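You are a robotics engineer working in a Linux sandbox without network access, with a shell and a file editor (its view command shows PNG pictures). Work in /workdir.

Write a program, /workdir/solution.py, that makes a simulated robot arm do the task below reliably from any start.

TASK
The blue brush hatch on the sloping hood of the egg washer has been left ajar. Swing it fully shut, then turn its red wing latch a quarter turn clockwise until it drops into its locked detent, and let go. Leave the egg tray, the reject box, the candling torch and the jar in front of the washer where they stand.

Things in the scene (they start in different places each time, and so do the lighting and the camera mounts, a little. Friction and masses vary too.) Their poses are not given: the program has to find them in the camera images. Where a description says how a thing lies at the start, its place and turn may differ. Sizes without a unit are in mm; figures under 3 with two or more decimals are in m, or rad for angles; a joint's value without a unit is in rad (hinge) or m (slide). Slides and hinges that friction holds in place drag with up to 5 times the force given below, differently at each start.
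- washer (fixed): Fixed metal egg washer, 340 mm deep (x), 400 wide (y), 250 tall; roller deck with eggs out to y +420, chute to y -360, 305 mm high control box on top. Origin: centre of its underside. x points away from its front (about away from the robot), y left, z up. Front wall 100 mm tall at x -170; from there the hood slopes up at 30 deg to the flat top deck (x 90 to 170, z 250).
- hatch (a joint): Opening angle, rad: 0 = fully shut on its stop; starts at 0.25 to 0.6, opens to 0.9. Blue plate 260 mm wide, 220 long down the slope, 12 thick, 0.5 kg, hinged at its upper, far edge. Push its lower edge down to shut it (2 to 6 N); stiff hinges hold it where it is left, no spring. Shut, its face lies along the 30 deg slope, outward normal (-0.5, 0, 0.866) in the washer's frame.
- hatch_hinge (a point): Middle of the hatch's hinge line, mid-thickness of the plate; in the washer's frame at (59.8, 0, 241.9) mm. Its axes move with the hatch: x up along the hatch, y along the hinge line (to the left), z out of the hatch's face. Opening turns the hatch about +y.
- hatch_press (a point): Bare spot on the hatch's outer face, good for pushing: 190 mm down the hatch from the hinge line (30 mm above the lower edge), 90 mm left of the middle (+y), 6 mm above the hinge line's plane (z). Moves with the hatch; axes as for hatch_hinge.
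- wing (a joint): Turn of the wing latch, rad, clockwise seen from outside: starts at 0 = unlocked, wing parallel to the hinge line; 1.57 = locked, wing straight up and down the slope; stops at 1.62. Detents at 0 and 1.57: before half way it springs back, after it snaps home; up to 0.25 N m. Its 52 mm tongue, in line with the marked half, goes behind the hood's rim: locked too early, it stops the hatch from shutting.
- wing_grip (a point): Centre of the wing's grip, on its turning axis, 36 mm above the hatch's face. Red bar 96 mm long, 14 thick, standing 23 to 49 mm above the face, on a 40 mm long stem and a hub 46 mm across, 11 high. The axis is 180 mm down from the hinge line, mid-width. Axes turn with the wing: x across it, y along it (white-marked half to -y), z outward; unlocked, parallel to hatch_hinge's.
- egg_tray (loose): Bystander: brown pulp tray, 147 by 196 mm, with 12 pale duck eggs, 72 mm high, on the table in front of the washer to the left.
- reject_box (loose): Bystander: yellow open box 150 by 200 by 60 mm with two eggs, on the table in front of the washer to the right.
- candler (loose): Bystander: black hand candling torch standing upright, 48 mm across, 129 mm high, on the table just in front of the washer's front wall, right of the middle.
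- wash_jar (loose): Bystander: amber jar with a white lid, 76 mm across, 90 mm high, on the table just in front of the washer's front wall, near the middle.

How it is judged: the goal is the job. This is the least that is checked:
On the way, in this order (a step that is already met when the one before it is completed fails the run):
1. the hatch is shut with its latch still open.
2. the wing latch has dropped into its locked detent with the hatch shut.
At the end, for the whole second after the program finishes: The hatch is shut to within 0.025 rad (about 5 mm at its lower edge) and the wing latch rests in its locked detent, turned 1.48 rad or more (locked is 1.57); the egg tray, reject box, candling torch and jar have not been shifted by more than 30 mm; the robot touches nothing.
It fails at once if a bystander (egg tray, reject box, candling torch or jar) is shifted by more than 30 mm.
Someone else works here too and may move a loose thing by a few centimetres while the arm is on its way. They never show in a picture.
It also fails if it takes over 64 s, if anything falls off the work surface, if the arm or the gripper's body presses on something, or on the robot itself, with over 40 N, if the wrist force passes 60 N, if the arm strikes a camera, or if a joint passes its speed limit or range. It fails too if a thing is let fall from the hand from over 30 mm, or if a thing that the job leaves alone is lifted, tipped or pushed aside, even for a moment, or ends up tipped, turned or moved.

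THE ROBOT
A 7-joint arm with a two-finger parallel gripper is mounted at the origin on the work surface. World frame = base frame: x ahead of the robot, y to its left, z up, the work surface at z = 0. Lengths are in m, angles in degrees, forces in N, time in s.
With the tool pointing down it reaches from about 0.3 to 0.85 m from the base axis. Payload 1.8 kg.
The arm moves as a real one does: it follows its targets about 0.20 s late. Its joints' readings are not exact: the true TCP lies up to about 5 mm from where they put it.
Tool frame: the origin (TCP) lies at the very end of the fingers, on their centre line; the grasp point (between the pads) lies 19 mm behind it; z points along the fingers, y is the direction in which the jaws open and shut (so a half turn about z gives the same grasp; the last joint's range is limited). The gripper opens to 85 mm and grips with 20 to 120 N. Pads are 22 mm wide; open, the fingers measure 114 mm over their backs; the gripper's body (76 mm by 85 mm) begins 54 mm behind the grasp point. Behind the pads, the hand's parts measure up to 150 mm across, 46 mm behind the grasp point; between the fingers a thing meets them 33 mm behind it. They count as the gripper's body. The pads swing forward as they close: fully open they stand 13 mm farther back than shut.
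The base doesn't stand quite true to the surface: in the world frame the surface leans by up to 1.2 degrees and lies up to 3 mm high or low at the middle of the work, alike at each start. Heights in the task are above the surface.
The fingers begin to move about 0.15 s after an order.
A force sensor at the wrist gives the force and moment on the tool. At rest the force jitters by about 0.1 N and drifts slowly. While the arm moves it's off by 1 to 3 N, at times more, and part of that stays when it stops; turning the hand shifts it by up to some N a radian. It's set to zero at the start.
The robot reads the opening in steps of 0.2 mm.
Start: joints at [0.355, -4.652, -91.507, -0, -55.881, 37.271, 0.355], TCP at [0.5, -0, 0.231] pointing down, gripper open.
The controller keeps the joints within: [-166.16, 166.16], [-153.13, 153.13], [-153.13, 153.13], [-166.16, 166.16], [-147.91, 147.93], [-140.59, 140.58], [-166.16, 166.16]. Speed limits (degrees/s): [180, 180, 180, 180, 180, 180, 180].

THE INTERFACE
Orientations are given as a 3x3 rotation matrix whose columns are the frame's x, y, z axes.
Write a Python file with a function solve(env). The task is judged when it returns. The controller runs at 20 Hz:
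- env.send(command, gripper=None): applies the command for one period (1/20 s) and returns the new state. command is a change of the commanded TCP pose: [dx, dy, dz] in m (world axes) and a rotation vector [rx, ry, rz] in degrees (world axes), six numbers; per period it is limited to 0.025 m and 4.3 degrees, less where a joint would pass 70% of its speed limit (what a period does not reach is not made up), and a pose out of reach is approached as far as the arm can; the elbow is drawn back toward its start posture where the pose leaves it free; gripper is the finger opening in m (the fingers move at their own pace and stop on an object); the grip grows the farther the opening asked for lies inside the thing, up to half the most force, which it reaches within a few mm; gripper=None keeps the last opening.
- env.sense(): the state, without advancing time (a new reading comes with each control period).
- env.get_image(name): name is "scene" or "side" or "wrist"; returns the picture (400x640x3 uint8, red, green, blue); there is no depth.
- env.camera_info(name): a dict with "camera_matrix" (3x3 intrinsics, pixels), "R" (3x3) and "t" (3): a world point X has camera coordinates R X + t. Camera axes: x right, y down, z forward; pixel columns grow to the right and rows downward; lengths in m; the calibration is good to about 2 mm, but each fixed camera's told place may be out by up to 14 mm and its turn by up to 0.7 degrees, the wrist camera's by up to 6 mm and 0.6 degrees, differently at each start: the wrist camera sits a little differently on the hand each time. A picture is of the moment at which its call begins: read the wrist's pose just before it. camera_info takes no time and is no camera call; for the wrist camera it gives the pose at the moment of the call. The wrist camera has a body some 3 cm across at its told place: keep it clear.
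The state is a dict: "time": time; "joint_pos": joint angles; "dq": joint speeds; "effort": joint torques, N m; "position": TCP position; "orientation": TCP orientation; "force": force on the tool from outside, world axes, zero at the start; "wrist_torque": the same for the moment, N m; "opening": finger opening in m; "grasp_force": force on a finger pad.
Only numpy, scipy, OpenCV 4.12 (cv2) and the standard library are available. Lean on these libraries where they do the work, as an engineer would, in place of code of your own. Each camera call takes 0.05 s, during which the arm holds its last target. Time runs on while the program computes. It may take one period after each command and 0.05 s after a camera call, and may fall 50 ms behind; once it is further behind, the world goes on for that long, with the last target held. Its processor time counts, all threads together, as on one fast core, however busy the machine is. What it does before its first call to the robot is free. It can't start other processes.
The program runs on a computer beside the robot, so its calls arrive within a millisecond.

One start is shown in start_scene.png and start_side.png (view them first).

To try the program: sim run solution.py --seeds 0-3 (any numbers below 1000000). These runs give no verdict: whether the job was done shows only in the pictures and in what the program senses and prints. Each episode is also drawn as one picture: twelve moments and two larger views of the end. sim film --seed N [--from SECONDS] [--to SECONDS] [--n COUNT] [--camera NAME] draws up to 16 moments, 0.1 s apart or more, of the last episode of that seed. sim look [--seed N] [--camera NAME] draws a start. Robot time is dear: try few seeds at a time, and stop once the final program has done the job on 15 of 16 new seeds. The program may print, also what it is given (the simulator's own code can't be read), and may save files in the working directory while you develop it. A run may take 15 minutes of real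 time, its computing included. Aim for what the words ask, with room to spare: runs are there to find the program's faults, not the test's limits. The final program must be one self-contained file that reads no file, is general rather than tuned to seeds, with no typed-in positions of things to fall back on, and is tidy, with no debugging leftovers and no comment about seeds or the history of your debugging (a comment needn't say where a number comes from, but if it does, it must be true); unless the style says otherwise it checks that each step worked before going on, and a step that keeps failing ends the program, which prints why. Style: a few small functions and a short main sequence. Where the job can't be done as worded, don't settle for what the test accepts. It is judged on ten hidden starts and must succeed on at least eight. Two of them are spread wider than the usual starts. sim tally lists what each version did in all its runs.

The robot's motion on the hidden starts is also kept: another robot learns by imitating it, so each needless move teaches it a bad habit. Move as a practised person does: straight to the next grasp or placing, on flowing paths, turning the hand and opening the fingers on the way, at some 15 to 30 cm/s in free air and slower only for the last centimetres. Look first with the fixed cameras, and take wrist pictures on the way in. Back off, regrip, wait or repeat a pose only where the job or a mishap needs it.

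View /workdir/start_scene.png

View /workdir/start_side.png

```bash
cd /workdir; ls -la; sim --help; sim run --help; sim look --help; sim film --help; nproc; python3 -c "import cv2,scipy;print(cv2.__version__,scipy.__version__)"
```

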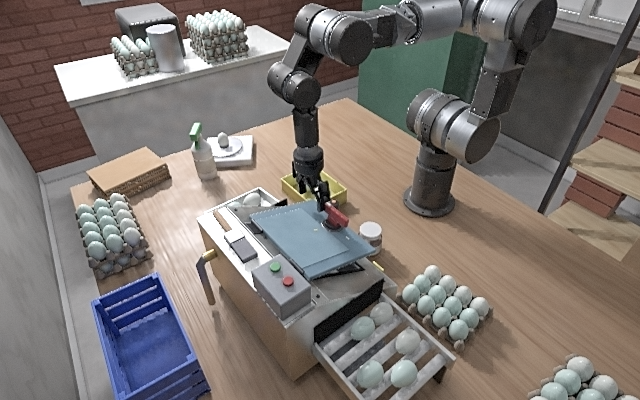

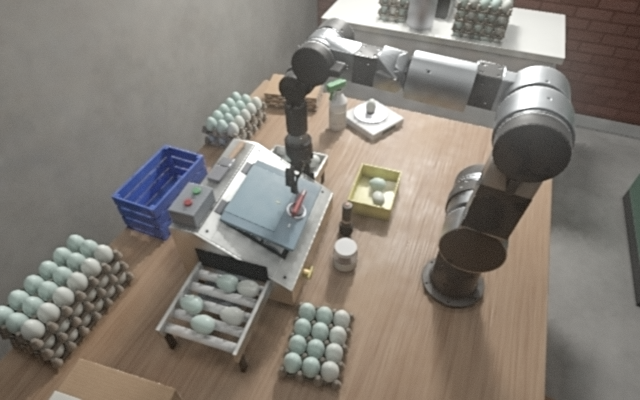

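```text
total 768
drwxr-xr-x  3 agent agent   4096 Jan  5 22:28 .
drwxr-xr-x 23 root  root    4096 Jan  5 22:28 ..
drwxr-xr-x  2 agent agent   4096 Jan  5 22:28 pics
-rw-r--r--  1 agent agent 424276 Jan  1  1970 start_scene.png
-rw-r--r--  1 agent agent 346068 Jan  1  1970 start_side.png
usage: sim [-h] {run,look,film,tally} ...

positional arguments:
  {run,look,film,tally}

options:
  -h, --help            show this help message and exit
usage: sim run [-h] [--seeds SEEDS] [--film] program

positional arguments:
  program

options:
  -h, --help     show this help message and exit
  --seeds SEEDS
  --film
usage: sim look [-h] [--seed SEED] [--camera CAMERA]

options:
  -h, --help       show this help message and exit
  --seed SEED
  --camera CAMERA
usage: sim film [-h] [--seed SEED] [--from START] [--to STOP] [--n N]
                [--camera CAMERA]

options:
  -h, --help       show this help message and exit
  --seed SEED
  --from START
  --to STOP
  --n N
  --camera CAMERA
4
4.12.0 1.16.1
```

```bash
cd /workdir; mkdir -p data; cat > cap.py <<'E'
import numpy as np, pickle, time, os
def solve(env):
    d={'state':env.sense()}
    for n in ('scene','side','wrist'):
        d[n+'_info']=env.camera_info(n); d[n]=env.get_image(n)
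    print(d['state'])
    for n in ('scene','side','wrist'):
        i=d[n+'_info']; print(n,{k:np.round(v,4).tolist() for k,v in i.items()}, -np.array(i['R']).T@np.array(i['t']))
    f='data/cap_%d.pkl'%int(d['scene'].sum()); print(f)
    pickle.dump(d,open(f,'wb'))
E
sim run cap.py --seeds 0-5; ls data pics; sim look --seed 0 --camera wrist
```

```text
seed 0: ran (1.45 s)
  peaks (forces smoothed over 0.04 s; joint_speed as a share of its limit): {'wrist_N': 0.18, 'joint_speed': 0.0}
  printed:
    {'time': 0.0, 'joint_pos': array([ 3.44598499e-01, -4.32472262e+00, -9.21938218e+01,  7.20756876e-02,
           -5.59538354e+01,  3.71059961e+01,  3.59189938e-01]), 'dq': array([-0.12725158,  0.11283475, -0.11371357,  0.07344656,  0.06431481,
           -0.00734557,  0.0192973 ]), 'effort': array([ 6.04733298e-01, -3.45605583e+01,  3.69177430e+01, -1.62545614e+00,
            1.93406997e+00,  8.50539031e-01, -7.93493642e-03]), 'position': array([4.94851297e-01, 4.26986927e-04, 2.22042801e-01]), 'orientation': array([[ 9.99868434e-01, -2.07074420e-04, -1.62194798e-02],
           [-1.88306582e-04, -9.99999311e-01,  1.15863576e-03],
           [-1.62197086e-02, -1.15542909e-03, -9.99867784e-01]]), 'force': array([0., 0., 0.]), 'wrist_torque': array([-0.00343315, -0.00222069, -0.005164  ]), 'grasp_force': 0.5532016899087466, 'opening': 0.085407}
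    scene {'camera_matrix': [[384.4403, 0.0, 319.387], [0.0, 384.4403, 197.83], [0.0, 0.0, 1.0]], 'R': [[-0.8194, 0.5732, -0.001], [0.3914, 0.5582, -0.7316], [-0.4188, -0.5999, -0.6817]], 't': [0.3587, -0.0277, 1.4283]} [0.90289983 0.66663032 0.95387416]
    side {'camera_matrix': [[425.848, 0.0, 321.1816], [0.0, 425.848, 198.4462], [0.0, 0.0, 1.0]], 'R': [[-0.9134, -0.4065, 0.0184], [-0.2955, 0.6315, -0.7168], [0.2798, -0.6602, -0.697]], 't': [0.3904, 0.2727, 1.2486]} [0.08789487 0.81088084 1.0585504 ]
    wrist {'camera_matrix': [[317.5592, 0.0, 317.5894], [0.0, 317.5592, 202.922], [0.0, 0.0, 1.0]], 'R': [[0.0001, -1.0, -0.0017], [-0.9529, -0.0006, 0.3032], [-0.3032, 0.0016, -0.9529]], 't': [-0.0202, 0.4339, 0.5191]} [ 0.57092066 -0.02079361  0.36304957]
    data/cap_89494504.pkl
seed 1: ran (1.45 s)
  peaks (forces smoothed over 0.04 s; joint_speed as a share of its limit): {'wrist_N': 0.39, 'joint_speed': 0.0}
  printed:
    {'time': 0.0, 'joint_pos': array([ 3.45957816e-01, -4.33001568e+00, -9.21480954e+01,  7.71413403e-02,
           -5.58889511e+01,  3.70980092e+01,  3.87352206e-01]), 'dq': array([-0.13210919,  0.0755617 , -0.00798118,  0.09855446,  0.01676291,
           -0.02532393,  0.04365875]), 'effort': array([  0.6057037 , -34.18566426,  35.15370513,  -1.61796419,
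             0.93700953,   1.0758659 ,  -0.12137967]), 'position': array([4.95733049e-01, 4.82680414e-04, 2.22583209e-01]), 'orientation': array([[ 9.99900956e-01, -6.70545987e-04, -1.40580338e-02],
           [-6.52901347e-04, -9.99998993e-01,  1.25968044e-03],
           [-1.40588644e-02, -1.25037717e-03, -9.99900387e-01]]), 'force': array([0., 0., 0.]), 'wrist_torque': array([ 0.00509589, -0.01165915,  0.00344948]), 'grasp_force': 0.6146886292845011, 'opening': 0.085407}
    scene {'camera_matrix': [[384.4403, 0.0, 319.387], [0.0, 384.4403, 197.83], [0.0, 0.0, 1.0]], 'R': [[-0.8081, 0.5889, -0.0084], [0.4047, 0.5449, -0.7344], [-0.4279, -0.5969, -0.6787]], 't': [0.3616, -0.0535, 1.3916]} [0.90945635 0.64680287 0.90819846]
    side {'camera_matrix': [[425.848, 0.0, 321.1816], [0.0, 425.848, 198.4462], [0.0, 0.0, 1.0]], 'R': [[-0.9276, -0.3734, -0.0121], [-0.2526, 0.6505, -0.7163], [0.2753, -0.6614, -0.6977]], 't': [0.4021, 0.2548, 1.2704]} [0.08758415 0.824628   1.0737055 ]
    wrist {'camera_matrix': [[317.5592, 0.0, 317.5894], [0.0, 317.5592, 202.922], [0.0, 0.0, 1.0]], 'R': [[-0.0004, -1.0, -0.0018], [-0.9536, -0.0002, 0.3011], [-0.3011, 0.0018, -0.9536]], 't': [-0.0199, 0.4354, 0.519]} [ 0.57149418 -0.0207836   0.36379444]
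    data/cap_92313227.pkl
seed 2: ran (1.45 s)
  peaks (forces smoothed over 0.04 s; joint_speed as a share of its limit): {'wrist_N': 0.56, 'joint_speed': 0.01}
  printed:
    {'time': 0.0, 'joint_pos': array([ 3.45793620e-01, -4.32180936e+00, -9.21428187e+01,  6.98362737e-02,
           -5.57840110e+01,  3.71995309e+01,  3.34487362e-01]), 'dq': array([ 0.02108748,  0.07950974, -0.02878358, -0.06873675,  0.09478601,
            0.34635545,  0.73534771]), 'effort': array([  0.60509922, -34.1004983 ,  36.02406166,  -1.62207038,
             1.672957  ,   3.6587219 ,   0.74736315]), 'position': array([4.95971284e-01, 4.26717100e-04, 2.22704560e-01]), 'orientation': array([[ 9.99901282e-01,  2.44246423e-04, -1.40487264e-02],
           [ 2.60181482e-04, -9.99999325e-01,  1.13245421e-03],
           [-1.40484403e-02, -1.13599763e-03, -9.99900670e-01]]), 'force': array([0., 0., 0.]), 'wrist_torque': array([ 0.00128338,  0.00669548, -0.00364661]), 'grasp_force': 4.14982785587199, 'opening': 0.085407}
    scene {'camera_matrix': [[384.4403, 0.0, 319.387], [0.0, 384.4403, 197.83], [0.0, 0.0, 1.0]], 'R': [[-0.8127, 0.5819, -0.0304], [0.4099, 0.5339, -0.7396], [-0.4141, -0.6135, -0.6724]], 't': [0.3809, -0.0504, 1.4238]} [0.91979092 0.67886961 0.93161922]
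    side {'camera_matrix': [[425.848, 0.0, 321.1816], [0.0, 425.848, 198.4462], [0.0, 0.0, 1.0]], 'R': [[-0.914, -0.4057, -0.0031], [-0.2806, 0.6377, -0.7174], [0.293, -0.6548, -0.6967]], 't': [0.4203, 0.2791, 1.2849]} [0.08591863 0.83386555 1.09671854]
    wrist {'camera_matrix': [[317.5592, 0.0, 317.5894], [0.0, 317.5592, 202.922], [0.0, 0.0, 1.0]], 'R': [[0.0004, -1.0, -0.0017], [-0.9534, -0.0009, 0.3017], [-0.3017, 0.0015, -0.9534]], 't': [-0.0204, 0.4352, 0.5193]} [ 0.57163929 -0.02077071  0.36379428]
    data/cap_90794284.pkl
seed 3: ran (1.45 s)
  peaks (forces smoothed over 0.04 s; joint_speed as a share of its limit): {'wrist_N': 0.92, 'joint_speed': 0.01}
  printed:
    {'time': 0.0, 'joint_pos': array([ 3.44645918e-01, -4.33950637e+00, -9.21893175e+01,  7.02031475e-02,
           -5.59896918e+01,  3.72634264e+01,  3.55486612e-01]), 'dq': array([-0.05292159,  1.17355635, -1.86054681,  0.22678881, -0.63966935,
            0.40809818, -0.0045881 ]), 'effort': array([ 6.10170863e-01, -3.40006836e+01,  3.69321657e+01, -1.63104422e+00,
            2.15898192e+00,  4.84606438e-02,  6.54656578e-03]), 'position': array([4.93731554e-01, 4.06332395e-04, 2.22182926e-01]), 'orientation': array([[ 9.99814584e-01, -1.42088653e-04, -1.92555976e-02],
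           [-1.20785470e-04, -9.99999379e-01,  1.10749568e-03],
           [-1.92557430e-02, -1.10496454e-03, -9.99813980e-01]]), 'force': array([0., 0., 0.]), 'wrist_torque': array([-0.00339153, -0.00471484, -0.00720982]), 'grasp_force': 0.0, 'opening': 0.085407}
    scene {'camera_matrix': [[384.4403, 0.0, 319.387], [0.0, 384.4403, 197.83], [0.0, 0.0, 1.0]], 'R': [[-0.8152, 0.5787, -0.0238], [0.4044, 0.5392, -0.7387], [-0.4147, -0.6118, -0.6736]], 't': [0.3884, -0.0417, 1.4181]} [0.92160484 0.66526789 0.93370809]
    side {'camera_matrix': [[425.848, 0.0, 321.1816], [0.0, 425.848, 198.4462], [0.0, 0.0, 1.0]], 'R': [[-0.9198, -0.3922, 0.0092], [-0.2685, 0.6122, -0.7438], [0.2861, -0.6866, -0.6684]], 't': [0.3825, 0.2925, 1.2693]} [0.06723539 0.84247194 1.06236695]
    wrist {'camera_matrix': [[317.5592, 0.0, 317.5894], [0.0, 317.5592, 202.922], [0.0, 0.0, 1.0]], 'R': [[0.0001, -1.0, -0.0017], [-0.9518, -0.0006, 0.3067], [-0.3067, 0.0016, -0.9518]], 't': [-0.0202, 0.4315, 0.52]} [ 0.57014565 -0.02079842  0.36264568]
    data/cap_91412827.pkl
seed 4: ran (1.45 s)
  peaks (forces smoothed over 0.04 s; joint_speed as a share of its limit): {'wrist_N': 0.92, 'joint_speed': 0.01}
  printed:
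    {'time': 0.0, 'joint_pos': array([ 3.44583825e-01, -4.33942334e+00, -9.21890008e+01,  7.05576380e-02,
           -5.59901946e+01,  3.72633962e+01,  3.54527235e-01]), 'dq': array([-0.07258224,  1.1233292 , -1.87372463,  0.263644  , -0.62036025,
            0.42864613, -0.00471864]), 'effort': array([ 6.06365713e-01, -3.40078507e+01,  3.69300473e+01, -1.62468693e+00,
            2.15634477e+00,  5.27275944e-02, -2.24730946e-03]), 'position': array([4.93730068e-01, 4.08497883e-04, 2.22184337e-01]), 'orientation': array([[ 9.99814505e-01, -1.26193604e-04, -1.92598037e-02],
           [-1.04763935e-04, -9.99999374e-01,  1.11366783e-03],
           [-1.92599322e-02, -1.11144352e-03, -9.99813893e-01]]), 'force': array([0., 0., 0.]), 'wrist_torque': array([ 0.01339164, -0.00961843,  0.01438109]), 'grasp_force': 0.0, 'opening': 0.085407}
    scene {'camera_matrix': [[384.4403, 0.0, 319.387], [0.0, 384.4403, 197.83], [0.0, 0.0, 1.0]], 'R': [[-0.8021, 0.5969, -0.0179], [0.4057, 0.5227, -0.7497], [-0.4382, -0.6086, -0.6615]], 't': [0.3426, -0.0276, 1.4428]} [0.91827987 0.68802892 0.93980383]
    side {'camera_matrix': [[425.848, 0.0, 321.1816], [0.0, 425.848, 198.4462], [0.0, 0.0, 1.0]], 'R': [[-0.9311, -0.3648, 0.0064], [-0.264, 0.6614, -0.7021], [0.2519, -0.6554, -0.7121]], 't': [0.3787, 0.2659, 1.2706]} [0.10274846 0.79497692 1.0890591 ]
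    wrist {'camera_matrix': [[317.5592, 0.0, 317.5894], [0.0, 317.5592, 202.922], [0.0, 0.0, 1.0]], 'R': [[0.0001, -1.0, -0.0017], [-0.9518, -0.0006, 0.3067], [-0.3067, 0.0016, -0.9518]], 't': [-0.0202, 0.4315, 0.52]} [ 0.57014395 -0.02079957  0.36264498]
    data/cap_88593001.pkl
seed 5: ran (1.45 s)
  peaks (forces smoothed over 0.04 s; joint_speed as a share of its limit): {'wrist_N': 0.85, 'joint_speed': 0.01}
  printed:
    {'time': 0.0, 'joint_pos': array([ 3.44528527e-01, -4.33992432e+00, -9.21907489e+01,  6.96840561e-02,
           -5.59901264e+01,  3.72630040e+01,  3.54396264e-01]), 'dq': array([-0.08059827,  1.09494455, -1.84502063,  0.2877661 , -0.63378122,
            0.35905535, -0.02847164]), 'effort': array([ 6.08680051e-01, -3.39250588e+01,  3.69398665e+01, -1.63370016e+00,
            2.14773999e+00,  4.53270832e-02,  7.78728422e-03]), 'position': array([4.93720947e-01, 4.01290968e-04, 2.22173158e-01]), 'orientation': array([[ 9.99814242e-01, -1.25470106e-04, -1.92734370e-02],
           [-1.04319803e-04, -9.99999391e-01,  1.09838242e-03],
           [-1.92735631e-02, -1.09616779e-03, -9.99813647e-01]]), 'force': array([0., 0., 0.]), 'wrist_torque': array([-0.00113175,  0.00302933,  0.00485605]), 'grasp_force': 0.0, 'opening': 0.085407}
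    scene {'camera_matrix': [[384.4403, 0.0, 319.387], [0.0, 384.4403, 197.83], [0.0, 0.0, 1.0]], 'R': [[-0.838, 0.5457, 0.0043], [0.3622, 0.562, -0.7436], [-0.4082, -0.6216, -0.6686]], 't': [0.4015, -0.0047, 1.4087]} [0.91316347 0.65919839 0.93660609]
    side {'camera_matrix': [[425.848, 0.0, 321.1816], [0.0, 425.848, 198.4462], [0.0, 0.0, 1.0]], 'R': [[-0.9233, -0.3834, -0.023], [-0.249, 0.643, -0.7243], [0.2924, -0.663, -0.6891]], 't': [0.4006, 0.2735, 1.2715]} [0.06614311 0.82069393 1.08351427]
    wrist {'camera_matrix': [[317.5592, 0.0, 317.5894], [0.0, 317.5592, 202.922], [0.0, 0.0, 1.0]], 'R': [[0.0001, -1.0, -0.0017], [-0.9518, -0.0006, 0.3066], [-0.3066, 0.0016, -0.9518]], 't': [-0.0202, 0.4315, 0.52]} [ 0.57015752 -0.02079501  0.36267634]
    data/cap_84883036.pkl
6 run
data:
cap_84883036.pkl
cap_88593001.pkl
cap_89494504.pkl
cap_90794284.pkl
cap_91412827.pkl
cap_92313227.pkl

pics:
picture: /workdir/pics/look_1.png
```

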